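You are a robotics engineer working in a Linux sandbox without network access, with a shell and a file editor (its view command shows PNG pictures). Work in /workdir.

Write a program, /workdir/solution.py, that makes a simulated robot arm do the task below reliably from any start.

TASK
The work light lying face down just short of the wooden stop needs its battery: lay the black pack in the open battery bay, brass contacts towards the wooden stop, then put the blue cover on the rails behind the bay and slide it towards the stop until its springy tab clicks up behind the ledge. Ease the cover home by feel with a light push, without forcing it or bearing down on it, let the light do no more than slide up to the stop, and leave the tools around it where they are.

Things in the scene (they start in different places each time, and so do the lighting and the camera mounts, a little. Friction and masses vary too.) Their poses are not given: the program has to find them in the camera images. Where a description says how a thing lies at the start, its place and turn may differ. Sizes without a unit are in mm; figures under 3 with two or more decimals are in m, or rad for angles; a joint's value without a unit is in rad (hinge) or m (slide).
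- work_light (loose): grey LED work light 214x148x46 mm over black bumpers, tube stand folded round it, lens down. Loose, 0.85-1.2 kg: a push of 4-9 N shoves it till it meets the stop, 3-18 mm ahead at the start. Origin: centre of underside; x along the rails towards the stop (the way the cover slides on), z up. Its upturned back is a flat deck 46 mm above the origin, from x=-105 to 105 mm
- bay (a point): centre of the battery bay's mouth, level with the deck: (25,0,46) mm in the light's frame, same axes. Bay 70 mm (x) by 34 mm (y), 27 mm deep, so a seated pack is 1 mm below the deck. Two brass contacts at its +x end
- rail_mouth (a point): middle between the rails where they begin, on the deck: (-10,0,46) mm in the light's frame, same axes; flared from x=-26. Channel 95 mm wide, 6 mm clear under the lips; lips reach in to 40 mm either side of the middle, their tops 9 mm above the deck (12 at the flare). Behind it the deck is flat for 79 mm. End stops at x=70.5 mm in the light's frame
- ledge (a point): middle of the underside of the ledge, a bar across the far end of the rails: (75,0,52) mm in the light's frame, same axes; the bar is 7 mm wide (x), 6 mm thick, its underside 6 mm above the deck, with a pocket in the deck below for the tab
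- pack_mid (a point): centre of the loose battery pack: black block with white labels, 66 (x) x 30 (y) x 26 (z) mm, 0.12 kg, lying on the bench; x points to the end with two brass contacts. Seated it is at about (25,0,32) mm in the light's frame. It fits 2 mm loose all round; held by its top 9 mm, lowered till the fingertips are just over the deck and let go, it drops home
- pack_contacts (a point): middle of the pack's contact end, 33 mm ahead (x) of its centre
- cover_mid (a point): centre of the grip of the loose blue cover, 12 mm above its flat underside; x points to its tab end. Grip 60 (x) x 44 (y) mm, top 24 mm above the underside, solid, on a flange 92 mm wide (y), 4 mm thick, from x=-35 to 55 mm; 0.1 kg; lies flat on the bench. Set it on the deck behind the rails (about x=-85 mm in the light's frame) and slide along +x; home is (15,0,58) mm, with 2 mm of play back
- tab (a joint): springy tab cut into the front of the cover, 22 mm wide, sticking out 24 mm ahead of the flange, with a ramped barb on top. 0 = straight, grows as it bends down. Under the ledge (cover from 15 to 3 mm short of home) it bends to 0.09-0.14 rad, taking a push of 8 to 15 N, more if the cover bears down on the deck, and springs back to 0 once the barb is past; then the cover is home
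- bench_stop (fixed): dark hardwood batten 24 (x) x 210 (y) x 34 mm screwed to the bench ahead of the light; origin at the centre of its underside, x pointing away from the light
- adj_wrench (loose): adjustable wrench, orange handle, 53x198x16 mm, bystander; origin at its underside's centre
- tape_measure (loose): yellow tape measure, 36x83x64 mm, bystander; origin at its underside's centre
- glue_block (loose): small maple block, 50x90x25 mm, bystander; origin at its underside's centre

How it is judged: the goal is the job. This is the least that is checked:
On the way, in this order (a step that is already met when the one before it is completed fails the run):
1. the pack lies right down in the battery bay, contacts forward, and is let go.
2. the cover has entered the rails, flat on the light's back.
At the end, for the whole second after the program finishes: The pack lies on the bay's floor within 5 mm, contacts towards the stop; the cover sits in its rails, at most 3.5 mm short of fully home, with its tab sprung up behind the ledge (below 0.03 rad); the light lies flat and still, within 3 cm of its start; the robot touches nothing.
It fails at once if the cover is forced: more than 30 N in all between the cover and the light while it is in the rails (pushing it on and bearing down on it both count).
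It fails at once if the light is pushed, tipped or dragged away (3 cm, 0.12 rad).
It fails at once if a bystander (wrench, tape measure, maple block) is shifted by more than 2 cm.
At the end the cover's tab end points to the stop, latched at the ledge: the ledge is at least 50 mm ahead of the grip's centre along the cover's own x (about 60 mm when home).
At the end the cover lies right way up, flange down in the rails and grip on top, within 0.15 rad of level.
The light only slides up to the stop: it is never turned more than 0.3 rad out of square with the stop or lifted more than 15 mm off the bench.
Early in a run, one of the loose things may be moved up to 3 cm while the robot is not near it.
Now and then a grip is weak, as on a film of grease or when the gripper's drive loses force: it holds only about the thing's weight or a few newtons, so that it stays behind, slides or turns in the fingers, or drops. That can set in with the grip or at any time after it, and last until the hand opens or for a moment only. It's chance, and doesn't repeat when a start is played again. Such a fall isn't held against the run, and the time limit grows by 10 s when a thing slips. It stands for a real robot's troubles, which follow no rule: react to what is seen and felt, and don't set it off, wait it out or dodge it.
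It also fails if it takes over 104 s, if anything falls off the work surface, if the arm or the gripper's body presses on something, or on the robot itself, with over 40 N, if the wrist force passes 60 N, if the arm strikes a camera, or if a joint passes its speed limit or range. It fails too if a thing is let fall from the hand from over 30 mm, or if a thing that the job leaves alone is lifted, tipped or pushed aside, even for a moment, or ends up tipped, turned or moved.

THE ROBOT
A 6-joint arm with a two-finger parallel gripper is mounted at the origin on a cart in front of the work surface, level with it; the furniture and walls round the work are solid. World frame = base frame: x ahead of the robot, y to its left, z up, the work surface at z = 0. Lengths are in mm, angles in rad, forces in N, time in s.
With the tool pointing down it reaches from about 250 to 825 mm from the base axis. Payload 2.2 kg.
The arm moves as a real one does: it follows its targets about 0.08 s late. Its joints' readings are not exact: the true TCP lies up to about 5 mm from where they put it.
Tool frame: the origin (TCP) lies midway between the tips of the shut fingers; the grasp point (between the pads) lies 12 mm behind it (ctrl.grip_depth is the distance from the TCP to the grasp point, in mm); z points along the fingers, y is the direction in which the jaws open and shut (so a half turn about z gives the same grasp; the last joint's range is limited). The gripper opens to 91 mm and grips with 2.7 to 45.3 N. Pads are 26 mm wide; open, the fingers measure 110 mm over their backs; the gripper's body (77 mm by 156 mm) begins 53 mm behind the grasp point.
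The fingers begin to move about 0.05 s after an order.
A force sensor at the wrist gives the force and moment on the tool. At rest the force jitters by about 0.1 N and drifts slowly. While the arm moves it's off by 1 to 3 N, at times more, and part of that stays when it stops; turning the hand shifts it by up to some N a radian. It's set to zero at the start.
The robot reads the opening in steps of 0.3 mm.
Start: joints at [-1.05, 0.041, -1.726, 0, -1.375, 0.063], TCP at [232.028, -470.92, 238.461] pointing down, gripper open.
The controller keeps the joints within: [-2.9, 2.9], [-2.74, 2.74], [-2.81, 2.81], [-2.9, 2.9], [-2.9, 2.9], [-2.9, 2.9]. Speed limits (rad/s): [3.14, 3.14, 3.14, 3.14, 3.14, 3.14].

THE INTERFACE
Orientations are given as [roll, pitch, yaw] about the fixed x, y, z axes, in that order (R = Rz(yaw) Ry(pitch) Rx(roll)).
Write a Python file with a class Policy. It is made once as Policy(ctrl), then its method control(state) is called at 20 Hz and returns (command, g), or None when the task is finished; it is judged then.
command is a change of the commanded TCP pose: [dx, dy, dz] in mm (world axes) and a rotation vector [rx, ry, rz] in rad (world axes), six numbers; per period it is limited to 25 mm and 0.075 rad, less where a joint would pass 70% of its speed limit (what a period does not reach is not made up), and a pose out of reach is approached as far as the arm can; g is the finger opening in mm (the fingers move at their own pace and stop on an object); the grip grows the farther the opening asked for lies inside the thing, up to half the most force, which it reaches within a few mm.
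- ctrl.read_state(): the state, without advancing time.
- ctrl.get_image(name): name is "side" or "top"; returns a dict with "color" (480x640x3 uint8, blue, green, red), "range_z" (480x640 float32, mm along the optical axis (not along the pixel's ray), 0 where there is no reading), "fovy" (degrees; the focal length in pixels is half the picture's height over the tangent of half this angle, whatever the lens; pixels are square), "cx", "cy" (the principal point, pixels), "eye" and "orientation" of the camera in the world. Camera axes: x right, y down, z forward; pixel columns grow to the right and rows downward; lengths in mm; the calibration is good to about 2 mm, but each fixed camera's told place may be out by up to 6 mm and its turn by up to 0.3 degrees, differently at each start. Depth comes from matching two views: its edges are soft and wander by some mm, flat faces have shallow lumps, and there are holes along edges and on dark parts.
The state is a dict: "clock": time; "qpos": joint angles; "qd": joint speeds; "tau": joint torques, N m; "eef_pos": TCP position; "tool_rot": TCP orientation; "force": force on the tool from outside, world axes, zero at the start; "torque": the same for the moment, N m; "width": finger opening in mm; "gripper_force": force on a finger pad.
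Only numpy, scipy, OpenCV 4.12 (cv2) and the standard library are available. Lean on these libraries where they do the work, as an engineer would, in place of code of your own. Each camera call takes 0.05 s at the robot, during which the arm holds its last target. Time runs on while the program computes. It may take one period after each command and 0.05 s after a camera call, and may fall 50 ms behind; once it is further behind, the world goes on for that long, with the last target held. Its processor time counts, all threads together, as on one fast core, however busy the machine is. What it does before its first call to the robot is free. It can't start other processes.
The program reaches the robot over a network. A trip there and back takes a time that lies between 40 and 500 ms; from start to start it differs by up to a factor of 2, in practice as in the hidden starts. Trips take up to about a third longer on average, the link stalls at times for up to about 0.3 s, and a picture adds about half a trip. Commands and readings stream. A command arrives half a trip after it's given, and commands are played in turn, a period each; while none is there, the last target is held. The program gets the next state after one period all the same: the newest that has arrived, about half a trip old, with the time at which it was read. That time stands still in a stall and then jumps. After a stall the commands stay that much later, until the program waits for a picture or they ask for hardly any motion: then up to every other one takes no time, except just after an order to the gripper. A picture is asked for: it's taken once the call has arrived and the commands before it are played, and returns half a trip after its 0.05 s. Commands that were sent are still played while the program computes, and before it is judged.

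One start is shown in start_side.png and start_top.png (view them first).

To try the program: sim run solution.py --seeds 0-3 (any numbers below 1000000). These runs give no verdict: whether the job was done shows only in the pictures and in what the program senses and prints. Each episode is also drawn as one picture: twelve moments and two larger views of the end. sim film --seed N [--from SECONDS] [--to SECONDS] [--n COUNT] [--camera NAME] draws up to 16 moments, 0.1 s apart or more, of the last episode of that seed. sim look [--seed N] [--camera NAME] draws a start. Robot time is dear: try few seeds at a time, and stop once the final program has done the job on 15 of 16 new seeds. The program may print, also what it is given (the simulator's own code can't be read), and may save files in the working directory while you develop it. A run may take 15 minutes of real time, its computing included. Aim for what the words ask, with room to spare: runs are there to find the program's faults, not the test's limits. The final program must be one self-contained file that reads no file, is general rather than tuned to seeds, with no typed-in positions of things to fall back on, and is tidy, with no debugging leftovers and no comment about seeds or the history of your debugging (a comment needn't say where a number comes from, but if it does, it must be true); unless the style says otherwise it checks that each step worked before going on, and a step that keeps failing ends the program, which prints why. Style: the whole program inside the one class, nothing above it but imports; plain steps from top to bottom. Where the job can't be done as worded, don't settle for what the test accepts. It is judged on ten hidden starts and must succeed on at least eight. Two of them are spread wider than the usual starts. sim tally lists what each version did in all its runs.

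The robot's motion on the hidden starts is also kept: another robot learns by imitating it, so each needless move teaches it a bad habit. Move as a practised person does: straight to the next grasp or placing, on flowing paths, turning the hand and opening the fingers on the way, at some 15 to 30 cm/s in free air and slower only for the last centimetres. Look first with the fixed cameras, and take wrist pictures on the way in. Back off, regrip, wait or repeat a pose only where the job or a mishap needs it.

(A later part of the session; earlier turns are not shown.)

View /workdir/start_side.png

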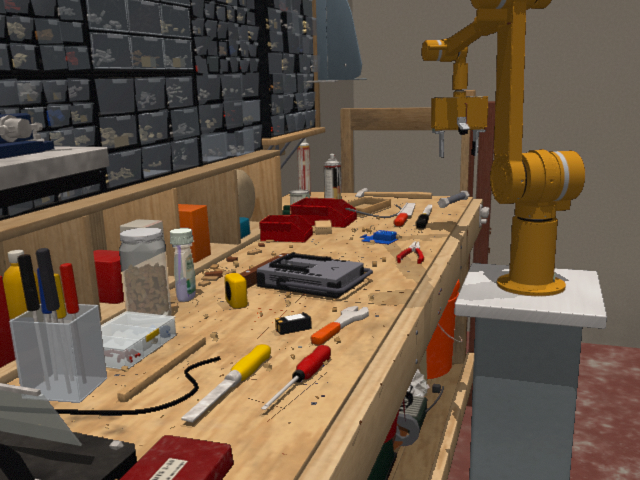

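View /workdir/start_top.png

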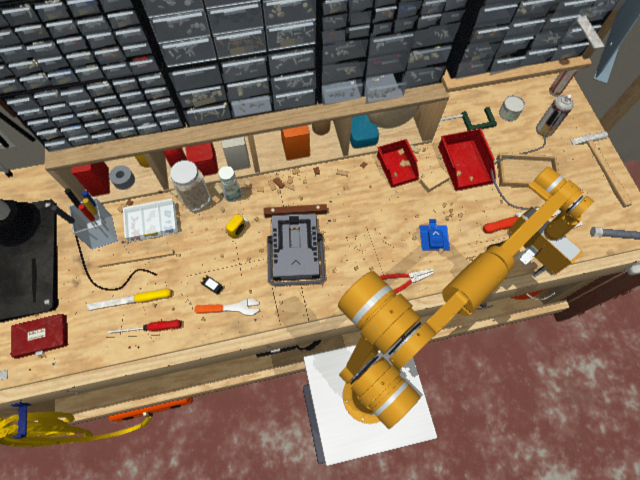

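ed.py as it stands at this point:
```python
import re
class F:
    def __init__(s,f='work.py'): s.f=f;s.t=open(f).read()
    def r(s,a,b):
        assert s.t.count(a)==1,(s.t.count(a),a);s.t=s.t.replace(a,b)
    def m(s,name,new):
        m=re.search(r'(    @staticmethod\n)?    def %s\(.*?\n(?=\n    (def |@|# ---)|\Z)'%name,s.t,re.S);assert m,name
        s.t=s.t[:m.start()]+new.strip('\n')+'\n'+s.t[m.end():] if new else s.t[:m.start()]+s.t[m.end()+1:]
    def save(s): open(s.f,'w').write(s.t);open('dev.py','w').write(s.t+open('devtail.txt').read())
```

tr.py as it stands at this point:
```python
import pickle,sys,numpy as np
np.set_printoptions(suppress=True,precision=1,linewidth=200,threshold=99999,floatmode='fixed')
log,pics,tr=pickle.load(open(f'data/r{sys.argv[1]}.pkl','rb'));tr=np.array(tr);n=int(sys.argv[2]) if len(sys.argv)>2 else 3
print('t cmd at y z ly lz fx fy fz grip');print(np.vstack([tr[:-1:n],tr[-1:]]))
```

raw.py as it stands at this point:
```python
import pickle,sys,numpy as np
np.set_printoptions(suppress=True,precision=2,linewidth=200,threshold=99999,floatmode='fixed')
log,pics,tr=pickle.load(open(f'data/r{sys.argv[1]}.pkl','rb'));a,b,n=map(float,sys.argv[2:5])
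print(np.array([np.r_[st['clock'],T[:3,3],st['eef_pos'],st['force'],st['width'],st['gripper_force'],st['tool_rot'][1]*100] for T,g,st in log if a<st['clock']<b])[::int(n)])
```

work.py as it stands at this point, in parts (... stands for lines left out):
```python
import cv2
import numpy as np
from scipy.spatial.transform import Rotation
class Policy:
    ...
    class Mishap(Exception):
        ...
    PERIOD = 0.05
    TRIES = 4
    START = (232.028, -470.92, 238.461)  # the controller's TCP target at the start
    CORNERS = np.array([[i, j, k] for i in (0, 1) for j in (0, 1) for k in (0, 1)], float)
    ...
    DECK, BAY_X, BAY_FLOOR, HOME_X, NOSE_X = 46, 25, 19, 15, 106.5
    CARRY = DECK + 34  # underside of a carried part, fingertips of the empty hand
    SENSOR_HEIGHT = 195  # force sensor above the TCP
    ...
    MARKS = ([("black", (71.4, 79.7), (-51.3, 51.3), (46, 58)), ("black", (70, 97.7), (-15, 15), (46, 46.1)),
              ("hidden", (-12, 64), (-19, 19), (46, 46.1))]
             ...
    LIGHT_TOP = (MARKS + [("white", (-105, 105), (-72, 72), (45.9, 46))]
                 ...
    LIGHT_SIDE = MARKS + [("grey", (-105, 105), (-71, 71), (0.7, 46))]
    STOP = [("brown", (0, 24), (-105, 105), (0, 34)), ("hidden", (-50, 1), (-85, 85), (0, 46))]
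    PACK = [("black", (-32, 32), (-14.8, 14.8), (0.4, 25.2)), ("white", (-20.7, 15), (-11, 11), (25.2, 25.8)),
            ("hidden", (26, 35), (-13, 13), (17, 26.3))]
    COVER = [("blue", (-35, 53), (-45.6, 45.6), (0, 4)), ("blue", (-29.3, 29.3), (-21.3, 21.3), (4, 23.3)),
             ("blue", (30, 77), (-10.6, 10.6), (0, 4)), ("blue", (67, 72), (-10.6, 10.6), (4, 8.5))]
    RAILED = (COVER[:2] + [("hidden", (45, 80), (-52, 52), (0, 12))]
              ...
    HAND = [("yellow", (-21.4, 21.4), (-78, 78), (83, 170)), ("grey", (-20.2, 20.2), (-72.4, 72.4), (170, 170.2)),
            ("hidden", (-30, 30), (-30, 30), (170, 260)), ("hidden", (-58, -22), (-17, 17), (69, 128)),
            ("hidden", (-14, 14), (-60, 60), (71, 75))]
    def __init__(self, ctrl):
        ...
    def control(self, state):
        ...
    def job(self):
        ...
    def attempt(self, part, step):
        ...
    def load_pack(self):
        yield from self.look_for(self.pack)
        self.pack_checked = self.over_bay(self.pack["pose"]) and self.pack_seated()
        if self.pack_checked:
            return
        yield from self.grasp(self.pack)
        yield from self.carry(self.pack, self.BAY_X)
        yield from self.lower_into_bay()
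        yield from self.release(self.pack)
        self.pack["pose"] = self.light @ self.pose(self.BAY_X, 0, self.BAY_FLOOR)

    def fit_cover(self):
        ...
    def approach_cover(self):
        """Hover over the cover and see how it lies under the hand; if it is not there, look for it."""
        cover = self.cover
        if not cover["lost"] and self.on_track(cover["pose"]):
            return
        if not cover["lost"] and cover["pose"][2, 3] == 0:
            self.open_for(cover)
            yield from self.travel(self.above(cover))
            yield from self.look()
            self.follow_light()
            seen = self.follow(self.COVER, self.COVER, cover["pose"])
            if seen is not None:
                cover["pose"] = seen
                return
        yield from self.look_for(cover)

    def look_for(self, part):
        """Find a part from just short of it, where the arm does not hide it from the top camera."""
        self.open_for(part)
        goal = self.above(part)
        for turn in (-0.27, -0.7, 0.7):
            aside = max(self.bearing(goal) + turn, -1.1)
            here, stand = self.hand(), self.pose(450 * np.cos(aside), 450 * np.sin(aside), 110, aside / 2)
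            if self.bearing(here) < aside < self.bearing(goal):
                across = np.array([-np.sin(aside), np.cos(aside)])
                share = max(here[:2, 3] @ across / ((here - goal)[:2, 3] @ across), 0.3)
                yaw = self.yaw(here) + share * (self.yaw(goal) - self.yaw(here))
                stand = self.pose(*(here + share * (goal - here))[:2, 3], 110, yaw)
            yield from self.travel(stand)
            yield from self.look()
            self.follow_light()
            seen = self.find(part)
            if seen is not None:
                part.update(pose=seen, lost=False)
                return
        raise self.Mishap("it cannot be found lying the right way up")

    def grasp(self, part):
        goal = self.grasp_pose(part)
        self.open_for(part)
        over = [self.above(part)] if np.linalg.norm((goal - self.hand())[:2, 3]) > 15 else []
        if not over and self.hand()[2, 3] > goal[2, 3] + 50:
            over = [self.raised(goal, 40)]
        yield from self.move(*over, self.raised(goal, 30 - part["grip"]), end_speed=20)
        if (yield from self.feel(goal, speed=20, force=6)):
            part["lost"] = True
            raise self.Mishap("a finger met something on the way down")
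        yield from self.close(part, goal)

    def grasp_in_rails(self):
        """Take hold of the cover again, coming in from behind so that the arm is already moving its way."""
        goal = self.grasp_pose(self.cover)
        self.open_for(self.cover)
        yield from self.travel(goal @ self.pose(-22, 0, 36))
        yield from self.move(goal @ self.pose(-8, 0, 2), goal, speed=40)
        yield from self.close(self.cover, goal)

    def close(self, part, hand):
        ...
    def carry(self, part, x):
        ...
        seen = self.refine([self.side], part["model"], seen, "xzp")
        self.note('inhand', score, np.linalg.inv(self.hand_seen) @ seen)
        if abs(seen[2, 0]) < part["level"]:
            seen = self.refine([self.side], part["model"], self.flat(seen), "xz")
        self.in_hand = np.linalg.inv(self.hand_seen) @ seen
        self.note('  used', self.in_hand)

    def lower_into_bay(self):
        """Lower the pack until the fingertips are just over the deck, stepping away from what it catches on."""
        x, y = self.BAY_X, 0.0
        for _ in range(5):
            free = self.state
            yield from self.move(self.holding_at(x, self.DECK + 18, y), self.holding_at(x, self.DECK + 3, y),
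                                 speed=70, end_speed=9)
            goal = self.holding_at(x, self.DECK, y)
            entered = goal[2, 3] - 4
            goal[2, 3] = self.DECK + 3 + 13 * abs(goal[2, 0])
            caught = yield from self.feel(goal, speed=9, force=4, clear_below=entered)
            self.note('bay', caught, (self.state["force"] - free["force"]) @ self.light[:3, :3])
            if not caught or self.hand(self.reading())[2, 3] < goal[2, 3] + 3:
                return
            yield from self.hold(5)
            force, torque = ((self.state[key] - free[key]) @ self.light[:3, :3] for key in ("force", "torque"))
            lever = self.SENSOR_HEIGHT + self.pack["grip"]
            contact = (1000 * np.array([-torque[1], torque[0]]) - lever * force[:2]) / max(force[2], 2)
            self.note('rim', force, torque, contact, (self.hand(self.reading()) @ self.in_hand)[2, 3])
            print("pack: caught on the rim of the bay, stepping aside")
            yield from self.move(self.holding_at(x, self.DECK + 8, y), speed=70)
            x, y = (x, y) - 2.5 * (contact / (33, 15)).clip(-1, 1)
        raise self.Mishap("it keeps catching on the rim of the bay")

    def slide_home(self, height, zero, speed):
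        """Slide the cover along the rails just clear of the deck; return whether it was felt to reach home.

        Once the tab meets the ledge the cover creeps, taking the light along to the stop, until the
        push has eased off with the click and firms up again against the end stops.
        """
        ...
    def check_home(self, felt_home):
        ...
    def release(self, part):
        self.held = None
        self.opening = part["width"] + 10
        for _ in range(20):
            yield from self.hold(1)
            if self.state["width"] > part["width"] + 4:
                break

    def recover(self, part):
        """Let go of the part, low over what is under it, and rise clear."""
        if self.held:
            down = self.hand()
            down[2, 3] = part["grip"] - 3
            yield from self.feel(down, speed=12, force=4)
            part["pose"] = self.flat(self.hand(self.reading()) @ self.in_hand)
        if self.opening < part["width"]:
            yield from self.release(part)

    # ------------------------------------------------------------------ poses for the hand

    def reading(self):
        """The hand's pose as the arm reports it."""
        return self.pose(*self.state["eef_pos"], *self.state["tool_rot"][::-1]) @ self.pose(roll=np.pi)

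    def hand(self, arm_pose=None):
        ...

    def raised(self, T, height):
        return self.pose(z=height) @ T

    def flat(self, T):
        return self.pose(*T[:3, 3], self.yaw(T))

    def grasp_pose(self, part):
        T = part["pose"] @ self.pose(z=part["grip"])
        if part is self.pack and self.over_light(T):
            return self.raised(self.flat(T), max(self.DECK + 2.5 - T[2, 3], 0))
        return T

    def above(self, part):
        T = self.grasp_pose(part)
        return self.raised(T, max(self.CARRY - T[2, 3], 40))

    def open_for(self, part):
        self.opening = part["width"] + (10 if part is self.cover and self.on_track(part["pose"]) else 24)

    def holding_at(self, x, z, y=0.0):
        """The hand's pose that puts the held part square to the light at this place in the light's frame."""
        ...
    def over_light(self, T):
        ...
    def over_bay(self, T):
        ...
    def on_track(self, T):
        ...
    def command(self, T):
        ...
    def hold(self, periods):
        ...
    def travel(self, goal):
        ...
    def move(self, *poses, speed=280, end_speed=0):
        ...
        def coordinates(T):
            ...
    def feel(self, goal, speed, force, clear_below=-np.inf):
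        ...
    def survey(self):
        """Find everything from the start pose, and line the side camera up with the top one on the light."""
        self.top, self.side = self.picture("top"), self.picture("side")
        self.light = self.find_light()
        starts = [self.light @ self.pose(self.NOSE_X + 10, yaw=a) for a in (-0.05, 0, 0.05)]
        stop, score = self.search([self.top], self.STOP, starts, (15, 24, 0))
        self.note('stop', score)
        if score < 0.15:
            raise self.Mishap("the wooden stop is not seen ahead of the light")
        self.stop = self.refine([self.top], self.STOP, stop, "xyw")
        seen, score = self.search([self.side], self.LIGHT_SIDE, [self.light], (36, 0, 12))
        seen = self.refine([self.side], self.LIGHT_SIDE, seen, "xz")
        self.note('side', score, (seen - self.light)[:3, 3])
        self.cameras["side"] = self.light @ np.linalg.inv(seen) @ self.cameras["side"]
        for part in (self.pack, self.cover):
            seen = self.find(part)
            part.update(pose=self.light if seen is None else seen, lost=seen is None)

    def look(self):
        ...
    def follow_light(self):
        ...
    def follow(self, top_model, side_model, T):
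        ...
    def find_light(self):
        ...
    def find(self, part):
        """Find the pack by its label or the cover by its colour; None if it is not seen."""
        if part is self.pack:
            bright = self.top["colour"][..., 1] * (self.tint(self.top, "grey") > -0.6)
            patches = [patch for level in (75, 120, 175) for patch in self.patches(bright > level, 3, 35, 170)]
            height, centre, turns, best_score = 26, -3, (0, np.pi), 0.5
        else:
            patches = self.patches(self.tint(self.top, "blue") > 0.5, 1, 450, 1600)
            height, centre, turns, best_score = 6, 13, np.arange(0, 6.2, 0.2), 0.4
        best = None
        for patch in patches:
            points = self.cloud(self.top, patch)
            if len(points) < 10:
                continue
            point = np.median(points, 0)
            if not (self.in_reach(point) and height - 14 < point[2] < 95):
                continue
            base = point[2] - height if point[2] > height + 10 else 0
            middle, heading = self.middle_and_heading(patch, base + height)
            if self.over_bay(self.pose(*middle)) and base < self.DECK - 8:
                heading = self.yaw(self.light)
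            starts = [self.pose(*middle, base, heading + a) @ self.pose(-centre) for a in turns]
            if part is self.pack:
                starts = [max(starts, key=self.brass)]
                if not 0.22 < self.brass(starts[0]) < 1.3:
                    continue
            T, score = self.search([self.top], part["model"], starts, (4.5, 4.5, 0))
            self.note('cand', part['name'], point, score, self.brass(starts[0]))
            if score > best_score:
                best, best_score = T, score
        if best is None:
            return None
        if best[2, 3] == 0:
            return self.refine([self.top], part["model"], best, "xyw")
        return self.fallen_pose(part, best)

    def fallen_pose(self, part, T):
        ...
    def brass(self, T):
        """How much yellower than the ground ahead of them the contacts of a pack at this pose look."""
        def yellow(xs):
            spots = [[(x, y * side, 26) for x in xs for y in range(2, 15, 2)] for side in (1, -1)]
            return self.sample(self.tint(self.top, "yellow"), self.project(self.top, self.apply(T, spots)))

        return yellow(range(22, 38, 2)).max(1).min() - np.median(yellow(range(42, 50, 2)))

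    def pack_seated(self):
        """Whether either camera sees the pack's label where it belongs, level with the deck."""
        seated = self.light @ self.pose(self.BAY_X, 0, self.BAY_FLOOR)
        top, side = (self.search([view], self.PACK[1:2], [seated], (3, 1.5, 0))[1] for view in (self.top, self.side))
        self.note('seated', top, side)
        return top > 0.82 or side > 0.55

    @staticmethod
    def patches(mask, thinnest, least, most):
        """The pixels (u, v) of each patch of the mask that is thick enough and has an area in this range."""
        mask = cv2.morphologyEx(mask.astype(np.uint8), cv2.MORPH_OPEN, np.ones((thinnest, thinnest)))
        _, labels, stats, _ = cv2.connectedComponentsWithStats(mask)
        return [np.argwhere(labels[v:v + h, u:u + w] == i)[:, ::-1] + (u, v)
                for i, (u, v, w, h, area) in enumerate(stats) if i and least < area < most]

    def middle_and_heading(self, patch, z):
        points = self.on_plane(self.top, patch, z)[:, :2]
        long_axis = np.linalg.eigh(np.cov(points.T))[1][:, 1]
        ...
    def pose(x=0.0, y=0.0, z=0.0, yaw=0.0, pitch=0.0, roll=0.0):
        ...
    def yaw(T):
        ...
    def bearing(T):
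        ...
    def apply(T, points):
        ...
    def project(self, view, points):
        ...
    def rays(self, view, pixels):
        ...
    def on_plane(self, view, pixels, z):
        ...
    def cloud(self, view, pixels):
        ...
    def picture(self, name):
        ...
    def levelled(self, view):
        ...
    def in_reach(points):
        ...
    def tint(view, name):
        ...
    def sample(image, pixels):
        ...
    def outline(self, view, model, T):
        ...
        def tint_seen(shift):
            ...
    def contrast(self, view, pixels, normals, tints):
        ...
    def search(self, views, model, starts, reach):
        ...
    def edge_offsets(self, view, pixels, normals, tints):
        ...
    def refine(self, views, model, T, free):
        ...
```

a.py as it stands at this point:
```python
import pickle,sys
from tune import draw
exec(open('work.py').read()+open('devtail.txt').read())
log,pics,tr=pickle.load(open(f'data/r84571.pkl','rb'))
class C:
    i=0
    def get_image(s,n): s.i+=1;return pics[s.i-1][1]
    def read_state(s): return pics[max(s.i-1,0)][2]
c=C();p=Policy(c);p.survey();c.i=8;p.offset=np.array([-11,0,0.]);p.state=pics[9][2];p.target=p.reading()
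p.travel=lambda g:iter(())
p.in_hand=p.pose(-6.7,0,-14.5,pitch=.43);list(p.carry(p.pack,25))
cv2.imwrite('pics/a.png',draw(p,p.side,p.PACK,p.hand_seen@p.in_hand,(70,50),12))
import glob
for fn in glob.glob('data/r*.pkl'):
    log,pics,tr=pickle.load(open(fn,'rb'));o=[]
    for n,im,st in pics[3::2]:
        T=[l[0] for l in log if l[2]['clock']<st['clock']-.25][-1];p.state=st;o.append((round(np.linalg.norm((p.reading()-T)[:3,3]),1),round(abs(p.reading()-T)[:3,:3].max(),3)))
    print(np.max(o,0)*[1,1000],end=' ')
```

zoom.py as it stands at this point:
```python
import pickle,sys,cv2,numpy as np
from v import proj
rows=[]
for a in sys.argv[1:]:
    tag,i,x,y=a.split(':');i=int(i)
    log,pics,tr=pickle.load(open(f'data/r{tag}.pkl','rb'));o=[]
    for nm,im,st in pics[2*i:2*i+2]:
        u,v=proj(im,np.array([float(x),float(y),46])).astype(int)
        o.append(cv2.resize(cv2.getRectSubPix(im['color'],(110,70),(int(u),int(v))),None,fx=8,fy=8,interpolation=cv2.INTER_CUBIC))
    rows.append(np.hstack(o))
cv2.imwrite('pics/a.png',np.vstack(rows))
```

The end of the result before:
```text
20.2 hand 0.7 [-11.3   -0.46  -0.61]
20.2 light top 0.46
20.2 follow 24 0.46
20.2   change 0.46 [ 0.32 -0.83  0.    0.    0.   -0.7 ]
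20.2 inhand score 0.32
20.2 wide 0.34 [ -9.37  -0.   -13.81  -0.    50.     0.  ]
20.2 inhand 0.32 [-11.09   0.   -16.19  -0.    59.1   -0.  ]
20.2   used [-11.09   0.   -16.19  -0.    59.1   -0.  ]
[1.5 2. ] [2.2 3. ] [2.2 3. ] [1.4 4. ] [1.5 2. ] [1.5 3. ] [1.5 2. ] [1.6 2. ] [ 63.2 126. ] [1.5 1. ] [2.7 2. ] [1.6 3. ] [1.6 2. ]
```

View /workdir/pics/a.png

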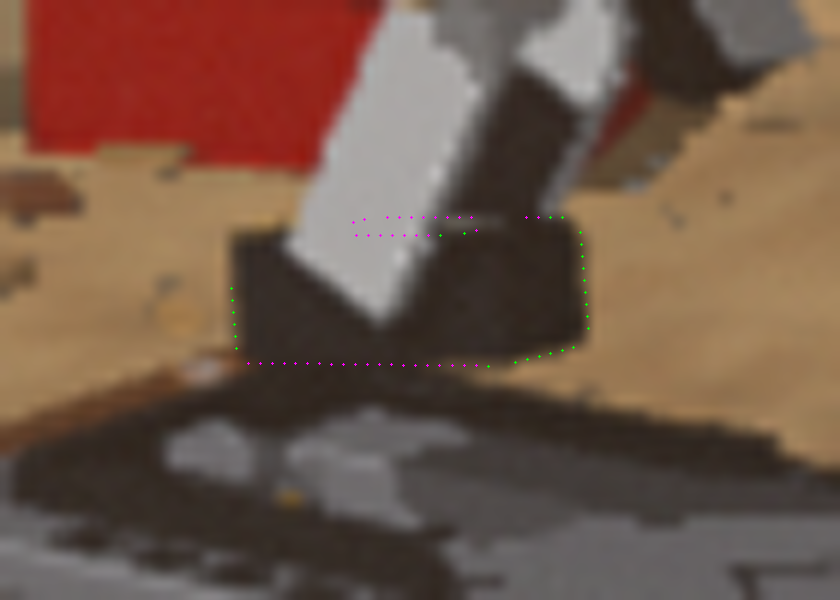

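```bash
cd /workdir; cat > e9.py <<'E'
from ed import F
f=F()
f.m('recover','''
    def recover(self, part):
        """Let go of the part, having first set it down if it is still held."""
        if self.held:
            self.held = None
            down = self.hand()
            down[2, 3] = part["grip"] - 3
            yield from self.feel(down, speed=12, force=4)
            part.update(pose=self.flat(self.hand(self.reading()) @ self.in_hand), lost=True)
        if self.opening < part["width"]:
            yield from self.release(part)
''')
f.r('cover["pose"][2, 3] == 0','cover["pose"][2, 3] < 1')
f.r('best[2, 3] == 0','best[2, 3] < 1')
f.r("aside = max(self.bearing(goal) + turn, -1.1)","aside = np.clip(self.bearing(goal) + turn, -1.1, 1.1)")
f.save()
E
python3 e9.py; cat > a.py <<'E'
import pickle,sys,glob
exec(open('work.py').read()+open('devtail.txt').read())
for tag in '59908 60778 61875 77709 85489 86618 87888'.split():
    log,pics,tr=pickle.load(open(f'data/r{tag}.pkl','rb'))
    class C:
        i=0
        def get_image(s,n): s.i+=1;return pics[s.i-1][1]
        def read_state(s): return pics[max(s.i-1,0)][2]
    c=C();p=Policy(c);n=p.note;p.note=lambda *a:0;p.survey();p.note=n;print(tag,'empty',p.pack_seated());c.i=6;p.top=p.picture('top');p.side=p.picture('side')
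    T=p.find(p.pack);print(T is not None and p.over_bay(T),p.pack_seated())
E
python3 a.py | tr '\n' '|' | sed 's/True True|/OK\n/g'
mk(){ cp dev.py $1; sed -n '/^_Q=Policy/,$p' $2 >> $1; }; mk xb2.py xb.py; echo; sim run xb2.py --seeds 11 | grep -vE "light top|follow|used|inhand score|change|cand"; python3 tr.py 84571 6 | tail -18
```

```text
0.1 seated 0.18 -0.05|59908 empty False|0.1 cand pack [577.29  95.83  43.78] 0.5 1.16|0.1 cand pack [578.71  95.03  43.81] 0.49 1.19|0.1 cand pack [575.55  94.85  43.97] 0.51 1.12|0.1 fallen [ 31.85  -4.38  28.77 -10.69 -38.65  -2.25]|0.1 seated 0.99 0.82|OK
0.2 seated 0.15 0.05|60778 empty False|0.2 cand pack [570.91 130.03  45.18] 0.47 1.12|0.2 cand pack [570.12 129.78  45.21] 0.48 1.11|0.2 cand pack [569.33 130.3   45.51] 0.47 1.07|0.2 seated 1.0 0.77|False True|0.1 seated 0.19 0.18|61875 empty False|0.1 cand pack [612.66 -14.29  44.77] 0.48 0.98|0.1 cand pack [613.47 -14.46  44.64] 0.47 0.95|0.1 cand pack [612.87 -14.24  45.7 ] 0.48 0.96|0.1 seated 1.0 0.55|False True|0.1 seated 0.21 0.17|77709 empty False|0.1 cand pack [598.24  13.44  45.25] 0.53 0.87|0.1 cand pack [595.86  14.27  45.39] 0.54 0.89|0.1 fallen [ 32.88  -4.92  35.1  -19.89 -55.99   4.11]|0.1 seated 0.88 0.26|OK
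0.1 seated 0.28 0.18|85489 empty False|0.1 cand pack [542.63 -37.24  42.08] 0.53 1.08|0.1 cand pack [542.23 -37.01  42.08] 0.53 1.07|0.1 fallen [ 31.23  -5.62  30.01 -31.98 -38.57   3.82]|0.1 seated 0.99 0.7|OK
0.2 seated 0.29 0.22|86618 empty False|0.2 cand pack [553.67 -48.87  46.81] 0.71 1.16|0.2 cand pack [554.28 -50.21  47.03] 0.72 1.16|0.2 fallen [18.45  1.37 30.34 10.72  2.42 -0.88]|0.2 seated 1.0 0.49|OK
0.3 seated 0.33 0.11|87888 empty False|0.3 cand pack [550.18  25.59  40.62] 0.7 1.07|0.3 cand pack [550.35  25.22  40.62] 0.71 1.09|0.3 fallen [ 33.28  -6.7   26.46 -36.86 -42.18   7.76]|0.3 seated 0.99 0.5|False True|
seed 11: ran (56.71 s, 1.85 s of it while the program computed)
  peaks (forces smoothed over 0.04 s; joint_speed as a share of its limit): {'wrist_N': 45.76, 'joint_speed': 0.42}
  printed:
    0.0 light 0.86
    0.0 stop 0.48
    0.0 side 0.52 [23.74 -6.04 -2.47]
    4.9 hand 0.71 [-11.68  -0.45   0.01]
    10.4 hand 0.7 [-10.87   0.24  -0.47]
    10.5 inhand 0.62 [ -0.99   0.   -13.43   0.    -0.59  -0.  ]
    pack: it slipped out of the fingers
    15.9 hand 0.87 [-10.85   0.56   0.29]
    15.9 fallen [17.42 -0.97 33.38 -6.99 43.1  -2.67]
    15.9 seated 0.69 -0.03
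    21.6 hand 0.72 [-11.38  -0.46  -0.63]
    21.7 wide 0.49 [ -7.07  -0.   -13.86   0.    40.     0.  ]
    21.7 inhand 0.48 [ -7.15   0.   -13.44   0.    44.01   0.  ]
    22.8 bay True [-1.13 -0.93  3.84]
    23.1 rim [-3.62 -1.76 11.58] [-0.07 -0.39 -0.09] [99.6  25.69] 47.72
    pack: caught on the rim of the bay, stepping aside
    24.7 bay True [-0.18 -1.61  3.62]
    24.9 rim [ 2.64 -0.06 -0.09] [ 0.03 -0.43 -0.03] [-63.21  22.82] 43.81
    pack: caught on the rim of the bay, stepping aside
    27.1 bay True [-2.09  1.02  4.77]
    31.1 hand 0.63 [-9.87  2.56  0.  ]
    31.1 seated 1.0 -0.01
    37.3 hand 0.6 [-11.58  -0.87   0.1 ]
    37.4 inhand 0.87 [-1.23  0.   -6.57  0.    0.97 -0.  ]
    40.0 slide -29 -25.98 0.0 False [-8.77 -0.04  7.4 ]
    41.7 hand 0.7 [-11.22   0.01   0.01]
    41.7 light slid [18.36 -1.2   0.    0.    0.    1.78]
    41.7 home 0.92 70.62
    cover: it is 70.6 mm short of home
    44.6 slide 1.22 -71.17 0.0 False [-10.54  -1.26   3.17]
    46.3 hand 0.71 [-10.89  -0.24  -0.2 ]
    46.3 light slid [ 1.88 -2.66  0.    0.    0.    2.36]
    46.3 home 0.93 68.3
    cover: it is 68.3 mm short of home
    49.0 slide 0 -70.76 0.0 False [-8.47 -1.84  5.02]
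    50.7 hand 0.7 [-10.97  -0.05  -0.24]
    50.7 light slid [ 0.06 -3.01  0.    0.    0.   -0.13]
    50.7 home 0.92 67.42
    cover: it is 67.4 mm short of home
    53.5 slide 0 -71.55 0.0 False [-9.25 -7.13  7.24]
    55.1 hand 0.7 [-10.95  -0.58  -0.25]
    55.1 light slid [ 0.06 -2.81  0.    0.    0.    0.15]
    55.1 home 0.92 67.42
    cover: it is 67.4 mm short of home
    Stopped: the cover could not be fitted in 4 tries
    tag 84571
seed 11 drawn, picture: /workdir/pics/film_25_11.png
1 run
t cmd at y z ly lz fx fy fz grip
[[ 38.4 -66.0 -71.4  -0.1   2.5   0.0   0.0   0.0  -0.0   0.0  22.6   0.0 -14.0]
 [ 38.7 -55.9 -62.8  -0.0   2.0   0.0   0.0   0.0  -0.2  -0.0  22.6   0.0 -14.0]
 [ 39.0 -45.4 -52.2   0.7   2.3   0.0   0.1  -2.9   0.1   4.3  22.6   0.0 -14.0]
 [ 39.3 -34.9 -41.4   0.7   2.0   0.0   0.2  -4.4   0.5   5.8  22.6   0.0 -14.0]
 [ 39.6 -27.2 -31.6   0.2   2.1   0.0   0.4  -3.9   0.4   5.1  22.6   0.0 -14.0]
 [ 39.9 -22.8 -26.4  -0.2   2.0   0.0   0.6  -7.4   0.0   5.6  22.6   0.0 -14.0]
 [ 44.4 -69.8 -72.3   0.7  -0.3   0.0   0.0  -0.0  -0.1   0.2  22.5   0.0  16.2]
 [ 48.6 -68.3 -70.8   0.2  -0.6   0.0   0.0   0.0   0.0   0.0  24.7   0.0  15.0]
 [ 48.9 -64.1 -70.8   0.2  -0.6   0.0   0.0  -1.6  -1.9  -1.6  24.7   0.0  15.0]
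 [ 53.2 -66.2 -71.6   1.1  -0.8  -0.0   0.0  -0.6  -5.0   2.7  30.9   0.0  15.0]
 [ 53.5 -60.2 -71.6   1.1  -0.8  -0.2   0.1  -9.3  -7.1   7.2  32.7   0.0  15.0]]
```

```bash
cd /workdir; python3 zoom.py 84571:5:520:130 84571:7:520:130 84571:9:520:130; python3 raw.py 84571 22 29 3
```

View /workdir/pics/a.png

```text
[[  22.02  525.22  147.04   74.31  525.22  147.16   95.34   -0.26    0.34   -0.38   30.45   21.99  -43.58]
 [  22.18  525.24  147.04   67.41  525.38  147.59   83.33   -0.22    0.04   -0.31   30.45   21.99  -43.39]
 [  22.32  525.24  147.04   65.05  524.96  147.69   72.28   -0.10    0.35   -1.05   30.45   21.99  -43.14]
 [  22.48  525.24  147.04   63.90  524.75  147.82   66.00   -0.01    0.39   -1.17   30.45   21.99  -43.05]
 [  22.62  525.24  147.04   62.55  525.03  148.05   64.80    0.03    0.20   -0.90   30.45   21.99  -43.11]
 [  22.77  525.24  147.04   61.20  525.23  148.21   63.84   -0.80    0.10    1.31   30.45   21.99  -43.17]
 [  22.93  525.24  147.04   61.20  526.11  148.33   63.60   -2.85   -0.27    8.23   30.45   21.96  -43.36]
 [  23.07  525.24  147.04   62.70  526.67  148.30   63.52   -4.09   -0.48   10.99   30.45   21.96  -43.50]
 [  23.23  525.24  147.04   68.34  526.63  148.27   63.47   -4.11   -0.46   10.97   30.45   21.96  -43.49]
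 [  23.38  525.24  147.04   69.80  526.55  148.20   63.81    0.61    0.72    0.29   30.45   21.99  -43.51]
 [  23.52  522.54  145.44   76.57  523.93  146.77   64.87   -0.20    0.71   -0.94   30.45   21.99  -42.85]
 [  23.68  522.20  145.24   68.48  522.89  146.05   68.28   -0.18    0.48   -1.49   30.45   21.99  -42.76]
 [  23.82  522.20  145.24   65.34  522.99  145.72   74.89   -0.25    0.52   -1.61   30.45   21.99  -43.15]
 [  23.98  522.20  145.24   64.80  523.30  145.77   70.69    0.07    0.25   -0.99   30.45   21.99  -43.35]
 [  24.12  522.20  145.24   63.72  522.44  145.29   66.31   -0.08    0.41   -0.87   30.45   21.99  -43.15]
 [  24.27  522.20  145.24   62.37  522.41  145.26   65.24   -0.25    0.16   -0.96   30.45   21.99  -43.13]
 [  24.43  522.20  145.24   61.02  522.27  145.23   63.57   -0.12    0.50   -0.72   30.45   21.99  -43.11]
 [  24.57  522.20  145.24   59.67  522.55  145.28   62.50   -0.32   -0.44    1.90   30.45   22.01  -43.17]
 [  24.73  522.20  145.24   59.22  523.09  145.57   61.69   -0.57   -1.10    4.67   30.10   22.22  -43.29]
 [  24.87  522.20  145.24   59.22  523.38  145.76   60.56    2.83   -0.93   -0.20   29.75   22.48  -43.34]
 [  25.02  522.20  145.24   65.78  522.50  145.24   59.13    2.90   -0.17   -0.21   29.75   22.48  -43.15]
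 [  25.18  522.20  145.24   69.18  522.51  145.28   59.20    3.29    0.19   -1.53   29.75   22.47  -43.16]
 [  25.32  522.45  144.81   71.21  519.79  143.56   62.40   -0.28    1.24   -0.97   30.10   22.49  -42.61]
 [  25.48  524.00  142.21   73.23  519.01  142.87   65.22   -0.13    0.06   -1.14   30.10   22.49  -42.57]
 [  25.62  524.01  142.20   66.95  520.00  142.82   70.39   -0.20    0.67   -1.53   30.10   22.49  -42.60]
 [  25.77  524.01  142.20   64.89  522.94  142.38   72.85   -0.43    0.31   -0.54   30.10   22.49  -42.94]
 [  25.93  524.01  142.20   64.80  525.28  143.24   69.29   -0.10    0.22   -1.05   30.10   22.49  -43.33]
 [  26.07  524.01  142.20   63.47  525.80  143.31   67.46   -0.24    0.33   -0.71   30.10   22.49  -43.36]
 [  26.23  524.01  142.20   62.81  526.16  143.36   66.96   -0.56    0.03   -0.62   30.10   22.49  -43.42]
 [  26.38  524.01  142.20   61.46  525.14  142.80   64.48   -0.01    0.01   -0.12   30.10   22.49  -43.26]
 [  26.52  524.01  142.20   60.11  524.73  142.88   63.15    0.09    1.81   -0.14   30.10   22.51  -43.20]
 [  26.68  524.01  142.20   58.76  524.79  142.92   61.75    0.23    2.61    0.12   30.10   22.53  -43.25]
 [  26.82  524.01  142.20   57.41  524.34  142.66   60.00    0.65    2.58   -0.15   30.10   22.52  -43.17]
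 [  26.97  524.01  142.20   56.06  524.09  142.55   58.49    0.41    2.52   -0.18   30.10   22.52  -43.12]
 [  27.12  524.01  142.20   55.07  524.21  142.66   57.37   -2.06    2.75    3.80   30.10   22.52  -43.16]
 [  27.27  524.01  142.20   55.07  524.94  142.92   56.97   -2.49    2.22    8.07   29.75   22.59  -43.34]
 [  27.42  524.01  142.20   56.57  523.66  141.49   54.62   -0.18    0.10    0.24   37.45    0.00  -43.04]
 [  27.57  523.96  142.01   70.05  523.48  140.84   54.23   -1.16   -0.87    1.46   39.90    0.65  -42.98]
 [  27.73  519.54  124.43   80.44  522.70  140.34   55.32   -0.13   -0.00   -0.15   49.35    0.00  -42.82]
 [  27.87  512.00   94.45   80.63  518.37  136.38   66.69    0.06    1.15    0.34   64.40    0.00  -41.88]
 [  28.02  503.98   62.56   80.63  519.00  116.79   80.69   -0.18    1.53    0.40   67.90    0.00  -40.89]
 [  28.17  495.96   30.68   80.63  511.31   86.64   80.49   -0.07    0.29    0.02   67.90    0.00  -38.09]
 [  28.32  487.94   -1.21   80.63  502.79   52.34   80.45   -0.50    0.21    0.05   67.90    0.00  -34.98]
 [  28.47  479.92  -33.09   80.63  495.17   21.97   80.44   -0.32    0.83    0.08   67.90    0.00  -32.20]
 [  28.62  471.90  -64.98   80.63  483.15  -12.12   77.13   -0.44    0.58   -0.28   67.90    0.00  -28.45]
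 [  28.77  463.88  -96.86   80.63  472.69  -43.80   76.17   -0.35   -0.24    0.17   67.90    0.00  -25.31]
 [  28.92  455.86 -128.75   80.63  465.89  -73.65   77.80    1.44    0.23   -0.18   67.90    0.00  -22.86]]
```

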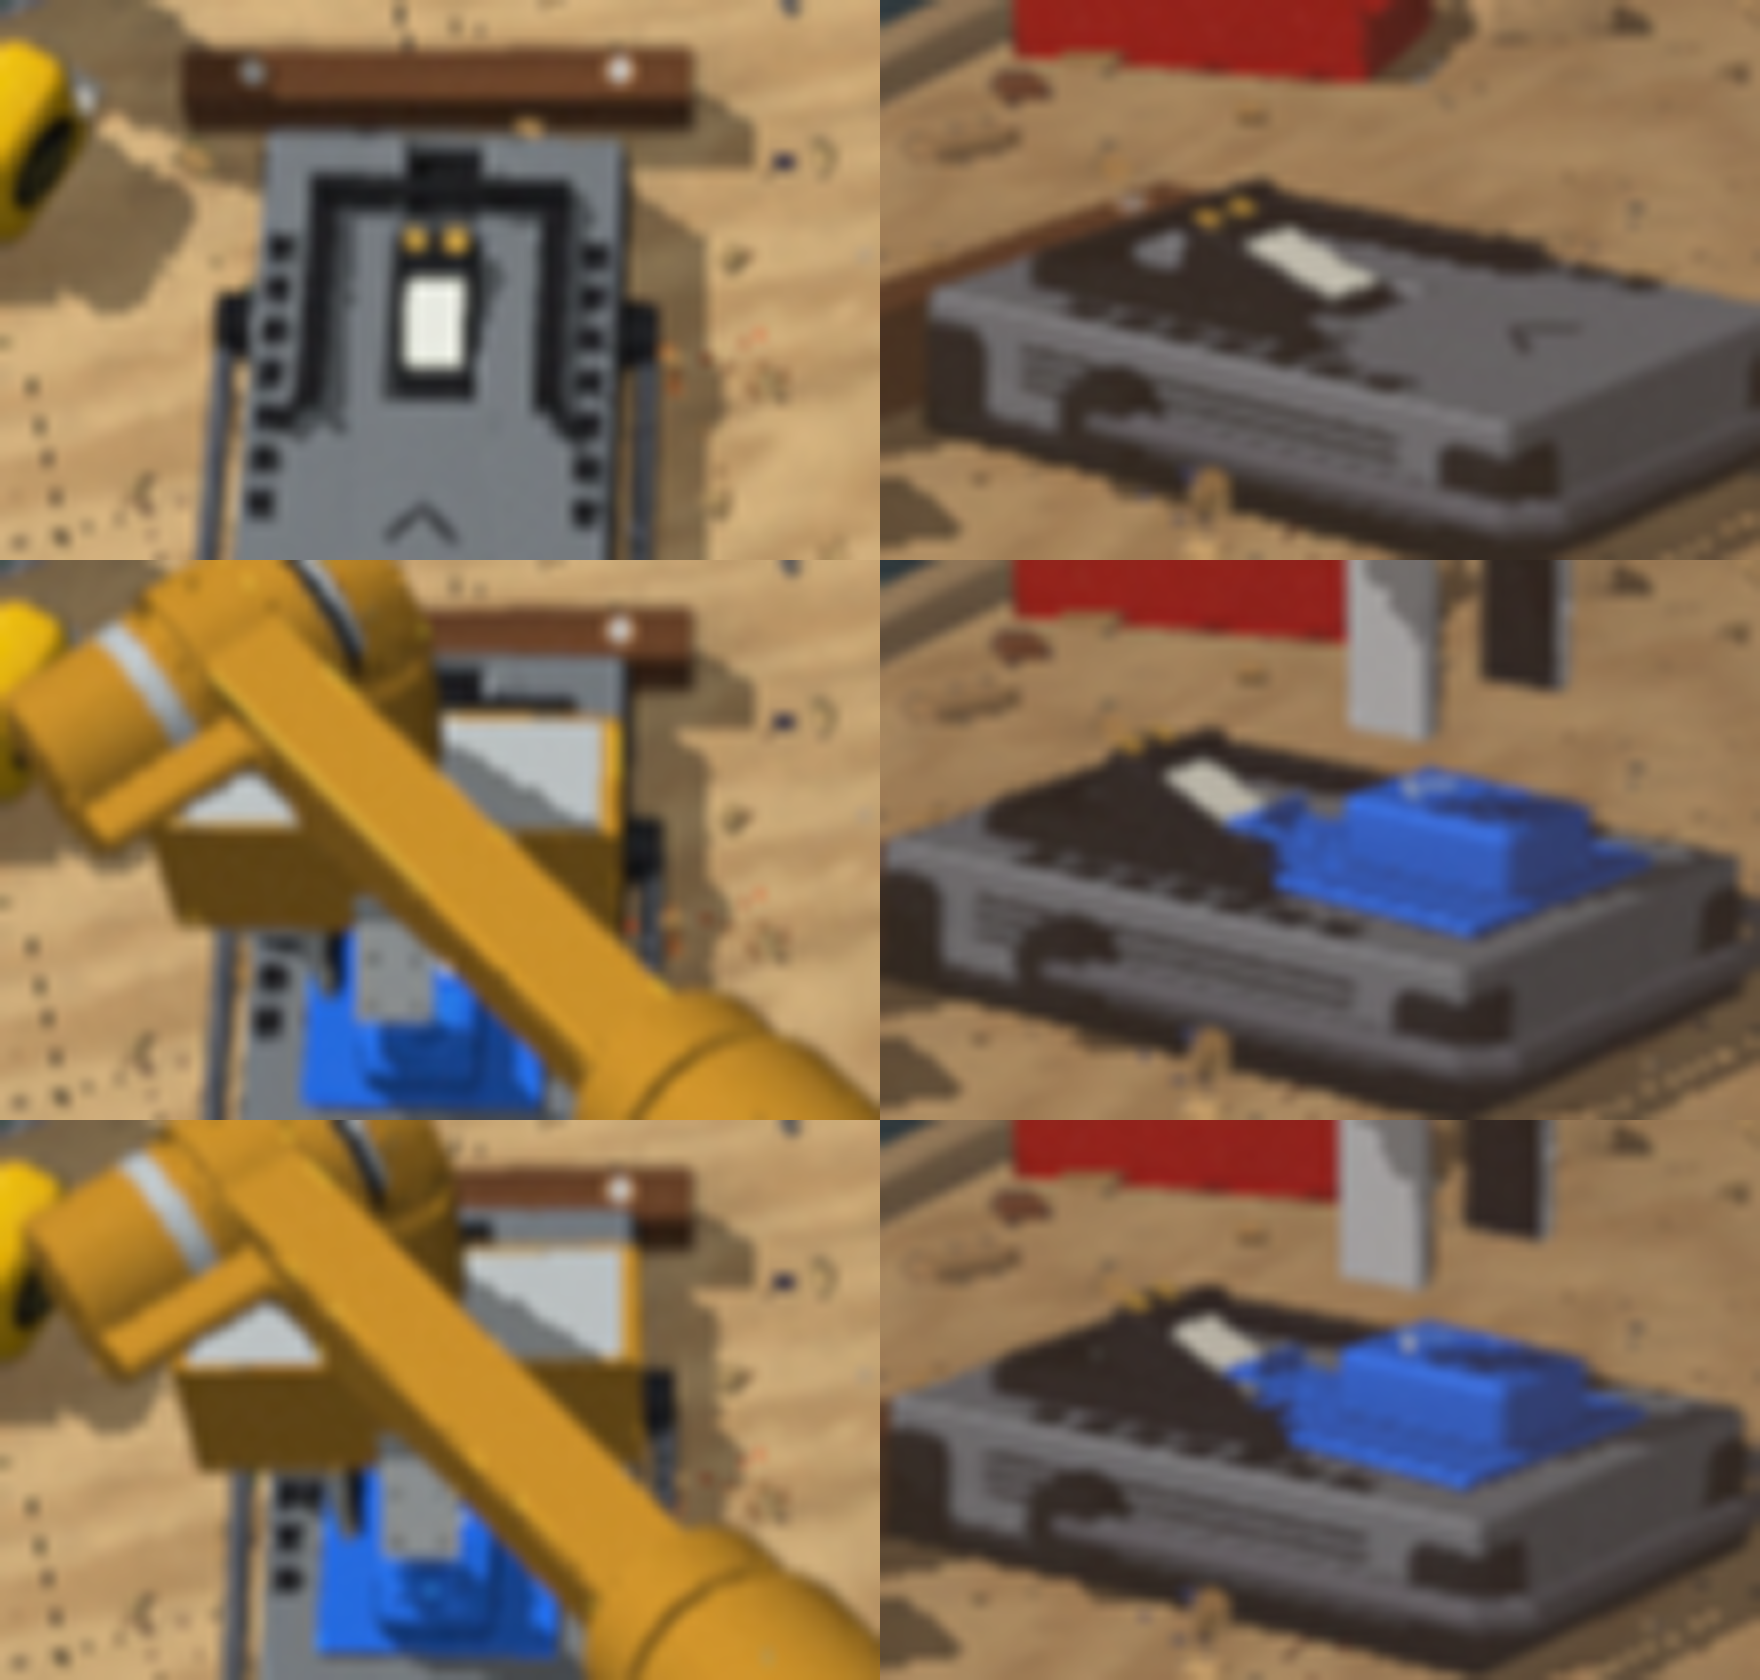

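```bash
cd /workdir; cp data/r84571.pkl data/tilt.pkl; cat > e10.py <<'E'
from ed import F
f=F()
f.m('pack_seated','''
    def pack_seated(self):
        """Whether either camera sees the pack's label where it belongs, with neither end standing up."""
        seated = self.light @ self.pose(self.BAY_X, 0, self.BAY_FLOOR)
        top, side = (self.search([view], self.PACK[1:2], [seated], (3, 1.5, 0))[1] for view in (self.top, self.side))
        heights = []
        for middle in (-22, 22):
            spots = self.apply(seated, [(middle + x, y, 26) for x in range(-9, 10, 3) for y in range(-9, 10, 3)])
            points = self.cloud(self.top, np.round(self.project(self.top, spots)).astype(int))
            heights.append(np.median(points[:, 2]) if len(points) else self.DECK)
        self.note('seated', top, side, np.array(heights))
        return side > 0.6 or (top > 0.82 and max(heights) < self.DECK + 7)
''')
f.r('self.pack_checked = self.over_bay(self.pack["pose"]) and self.pack_seated()','self.pack_checked = self.pack_seated()')
f.r('''        if part is self.pack:
            bright =''','''        if part is self.pack:
            if self.pack_seated():
                return self.light @ self.pose(self.BAY_X, 0, self.BAY_FLOOR)
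            bright =''')
f.r('''        self.cameras["side"] = self.light @''','''        self.side["pose"] = self.cameras["side"] = self.light @''')
f.m('grasp_pose','''
    def grasp_pose(self, part):
        """The hand square to the part; a pack lying tilted on the light is taken by its higher end."""
        T = part["pose"] @ self.pose(z=part["grip"])
        if part is self.pack and self.over_light(T):
            rise = T[2, 0]
            T = self.flat(T) @ self.pose(pitch=-np.arcsin(rise)) @ self.pose(np.clip(40 * rise, -14, 14))
            return self.raised(T, max(self.DECK + 2.5 + 13 * abs(rise) - T[2, 3], 0))
        return T
''')
f.m('lower_into_bay','''
    def lower_into_bay(self):
        """Lower the pack until the fingertips are just over the deck, stepping away from what it catches on."""
        x, y, free = self.BAY_X, 0.0, self.state
        for _ in range(6):
            goal = self.holding_at(x, self.DECK, y)
            rim = goal[2, 3]
            if self.hand()[2, 3] > rim + 3:
                yield from self.move(self.raised(goal, 18), self.raised(goal, 3), speed=70, end_speed=9)
            goal[2, 3] = self.DECK + 3 + 13 * abs(goal[2, 0])
            caught = yield from self.feel(goal, speed=9, force=4, clear_below=rim - 4)
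            self.note('bay', caught, (self.state["force"] - free["force"]) @ self.light[:3, :3])
            if not caught or self.hand(self.reading())[2, 3] < goal[2, 3] + 3:
                return
            yield from self.hold(5)
            force, torque = ((self.state[key] - free[key]) @ self.light[:3, :3] for key in ("force", "torque"))
            if force[2] > 2.5:
                print("pack: it has caught on the rim of the bay")
                lever = self.SENSOR_HEIGHT + self.pack["grip"]
                contact = (1000 * np.array([-torque[1], torque[0]]) - lever * force[:2]) / force[2]
                self.note('rim', force, torque, contact, (self.hand(self.reading()) @ self.in_hand)[2, 3])
                yield from self.move(self.holding_at(x, self.DECK + 8, y), speed=70)
                x, y = (x, y) - 2.5 * (contact / (33, 15)).clip(-1, 1)
        raise self.Mishap("it keeps catching on the rim of the bay")
''')
f.save()
E
python3 e10.py; cat > a.py <<'E'
import pickle,sys,glob
exec(open('work.py').read()+open('devtail.txt').read())
for tag,k in [('r'+t,3) for t in '59908 60778 61875 77709 85489 86618 87888 62098 75826'.split()]+[('r60576',6),('r80899',3),('r72877',5),('tilt',3),('tilt',5)]:
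    log,pics,tr=pickle.load(open(f'data/{tag}.pkl','rb'))
    class C:
        i=0
        def get_image(s,n): s.i+=1;return pics[s.i-1][1]
        def read_state(s): return pics[max(s.i-1,0)][2]
    c=C();p=Policy(c);n=p.note;p.note=lambda *a:0;p.survey();c.i=2*k;p.top=p.picture('top');p.side=p.picture('side');p.follow_light();p.note=n
    print(tag,p.pack_seated())
    if tag=='tilt': p.find(p.pack)
E
python3 a.py
```

```text
0.1 seated 1.0 0.84 [45.68 41.85]
r59908 True
0.2 seated 1.0 0.81 [46.39 41.62]
r60778 True
0.1 seated 1.0 0.55 [45.26 41.07]
r61875 True
0.1 seated 0.88 0.26 [45.95 44.29]
r77709 True
0.1 seated 0.99 0.7 [43.67 41.81]
r85489 True
0.2 seated 1.0 0.49 [47.4  46.66]
r86618 True
0.3 seated 0.99 0.5 [39.76 38.97]
r87888 True
0.2 seated 0.99 0.7 [41.57 44.09]
r62098 True
0.1 seated 0.94 0.1 [42.85 50.11]
r75826 True
0.2 seated 0.99 0.39 [48.02 41.09]
r60576 True
0.2 seated 0.98 0.76 [46.54 41.29]
r80899 True
0.1 seated 0.97 0.59 [42.15 42.3 ]
r72877 True
0.2 seated 0.69 -0.03 [64.91 46.7 ]
tilt False
0.2 seated 0.69 -0.03 [64.91 46.7 ]
0.2 cand pack [516.37 147.3   52.94] 0.67 0.71
0.2 cand pack [516.5  146.11  52.74] 0.68 0.69
0.2 cand pack [515.96 147.26  53.04] 0.69 0.8
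0.2 fallen [17.42 -0.97 33.38 -6.99 43.1  -2.67]
0.2 seated 1.0 -0.01 [45.82 54.16]
tilt False
0.2 seated 1.0 -0.01 [45.82 54.16]
0.2 cand pack [501.17 138.73  51.04] 0.55 1.13
0.2 cand pack [501.76 139.02  51.21] 0.55 1.13
0.2 cand pack [500.35 139.56  51.16] 0.58 1.1
0.2 fallen [ 29.52  -1.94  29.97  -4.48 -30.85  -1.71]
```

```bash
cd /workdir; cat > e11.py <<'E'
from ed import F
f=F()
f.r("        return side > 0.6 or (top > 0.82 and max(heights) < self.DECK + 7)","""        side_blocked = self.hand()[1, 3] > self.light[1, 3]
        return side > 0.6 or (top > 0.82 and max(heights) < self.DECK + 6 and (side > 0.25 or side_blocked))""")
f.r('''"""Whether either camera sees the pack's label where it belongs, with neither end standing up."""''','''"""Whether the pack's label is seen where it belongs, with neither end standing up."""''')
f.save()
E
python3 e11.py; mk(){ cp dev.py $1; sed -n '/^_Q=Policy/,$p' $2 >> $1; }; mk xb2.py xb.py; sim run xb2.py --seeds 11 | grep -vE "light top|follow|used|inhand score|change|cand"; python3 tr.py 84571 6 | tail -18
```

```text
seed 11: ran (62.89 s, 1.88 s of it while the program computed)
  peaks (forces smoothed over 0.04 s; joint_speed as a share of its limit): {'wrist_N': 9.08, 'joint_speed': 0.32}
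  printed:
    0.0 light 0.86
    0.0 stop 0.48
    0.0 side 0.52 [23.74 -6.04 -2.47]
    0.0 seated 0.11 0.25 [28.77 31.34]
    5.0 hand 0.71 [-11.67  -0.46  -0.  ]
    5.0 seated 0.06 0.25 [328.41 466.03]
    5.0 seated 0.06 0.25 [328.41 466.03]
    pack: it slipped out of the fingers
    11.2 hand 0.78 [-10.88  -0.14  -0.15]
    11.2 seated 0.16 0.25 [240.92 430.56]
    11.2 seated 0.16 0.25 [240.92 430.56]
    16.8 hand 0.7 [-11.23  -0.2   -0.36]
    16.9 inhand 0.65 [  0.58   0.   -13.83   0.    -0.27  -0.  ]
    pack: it slipped out of the fingers
    22.3 hand 0.86 [-10.72   0.63   0.24]
    22.3 seated 0.69 -0.03 [61.74 48.07]
    22.3 fallen [17.4  -0.64 33.86 -6.58 42.6  -3.39]
    22.3 seated 0.69 -0.03 [61.74 48.07]
    28.8 hand 0.68 [-11.26  -0.15  -0.23]
    28.8 wide 0.49 [ 14.     0.   -14.47  -0.     0.     0.  ]
    28.8 inhand 0.49 [ 13.42   0.   -14.91   0.     2.87   0.  ]
    31.0 bay False [ 0.36 -0.38 -0.24]
    34.6 hand 0.63 [-10.1    3.1    0.56]
    34.6 seated 1.0 0.65 [47.47 45.55]
    40.7 hand 0.6 [-11.19  -0.84   0.02]
    40.9 inhand 0.86 [-1.64 -0.   -5.85 -0.    1.08  0.  ]
    cover: it is slipping in the fingers
    51.6 hand 0.72 [-11.09  -0.67  -0.43]
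    51.6 light slid [0.53 0.31 0.   0.   0.   0.75]
    51.6 home 0.94 15.71
    cover: it is 15.7 mm short of home
    59.6 slide 15.39 1.9 5.08 True [-6.23 -0.29  2.24]
    61.3 hand 0.73 [-10.99  -0.01  -0.55]
    61.3 light slid [15.86 -1.23  0.    0.    0.    1.36]
    61.3 home 0.88 -0.96
    Done: the pack is in the bay and the cover is home.
    tag 84571
seed 11 drawn, picture: /workdir/pics/film_26_11.png
1 run
 [ 54.7 -24.9 -26.8   0.0   0.6   0.0   0.0  -2.1  -0.4  -3.6  22.6   0.0  30.4]
 [ 55.0 -22.5 -24.1  -0.0   0.9   0.0   0.0  -2.0  -0.1  -4.0  22.6   0.0  30.4]
 [ 55.3 -20.1 -21.7   0.0   1.0   0.0   0.0  -2.5   0.0  -3.8  22.6   0.0  30.4]
 [ 55.6 -17.7 -19.3   0.0   1.0   0.0   0.0  -1.9  -0.2  -4.0  22.6   0.0  30.4]
 [ 55.9 -15.3 -17.0   0.0   1.0   0.0   0.0  -2.1   0.1  -4.5  22.6   0.0  30.4]
 [ 56.2 -12.9 -14.5   0.0   1.0   0.0   0.0  -2.3  -0.3  -4.2  22.6   0.0  30.4]
 [ 56.5 -10.5 -12.4  -0.0   0.9   0.0   0.0  -3.2  -0.1  -4.2  22.6   0.0  30.4]
 [ 56.8  -8.8 -10.4  -0.2   0.5   0.0   0.0  -3.9   0.0  -4.7  22.6   0.0  30.4]
 [ 57.1  -7.4  -8.9  -0.1   0.7   0.0   0.0  -5.0  -0.0  -4.6  22.6   0.0  30.4]
 [ 57.4  -6.1  -6.8  -0.1   1.1   0.0   0.0  -0.8  -0.2  -5.9  22.6   1.0  30.4]
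 [ 57.7  -4.7  -5.3   0.1   1.1   0.0   0.0  -1.3   0.1  -5.6  22.6   1.0  30.4]
 [ 58.0  -3.4  -3.9   0.2   1.0   0.0   0.0  -1.2   0.3  -5.6  22.6   1.0  30.4]
 [ 58.3  -2.0  -2.9   0.1   1.0   0.0   0.0  -1.0   0.3  -5.3  22.6   1.0  30.4]
 [ 58.6  -0.7  -0.7   0.3   1.8   0.0   0.0  -0.3  -0.9  -1.4  22.6   1.0  30.4]
 [ 58.9   0.7   0.3   0.3   1.5   0.0   0.0   0.1  -0.3  -1.2  22.6   1.0  30.4]
 [ 59.2   2.0   1.2   0.1   1.1   0.0   0.0  -0.1  -0.3  -0.9  22.6   1.0  30.4]
 [ 59.5   3.4   1.7  -0.1   0.8   0.0   0.0  -3.3  -0.8   0.2  22.6   1.0  30.4]
 [ 59.6   3.8   1.9  -0.1   0.8   0.0   0.0  -6.2  -0.3   2.2  22.6   1.0  30.4]]
```

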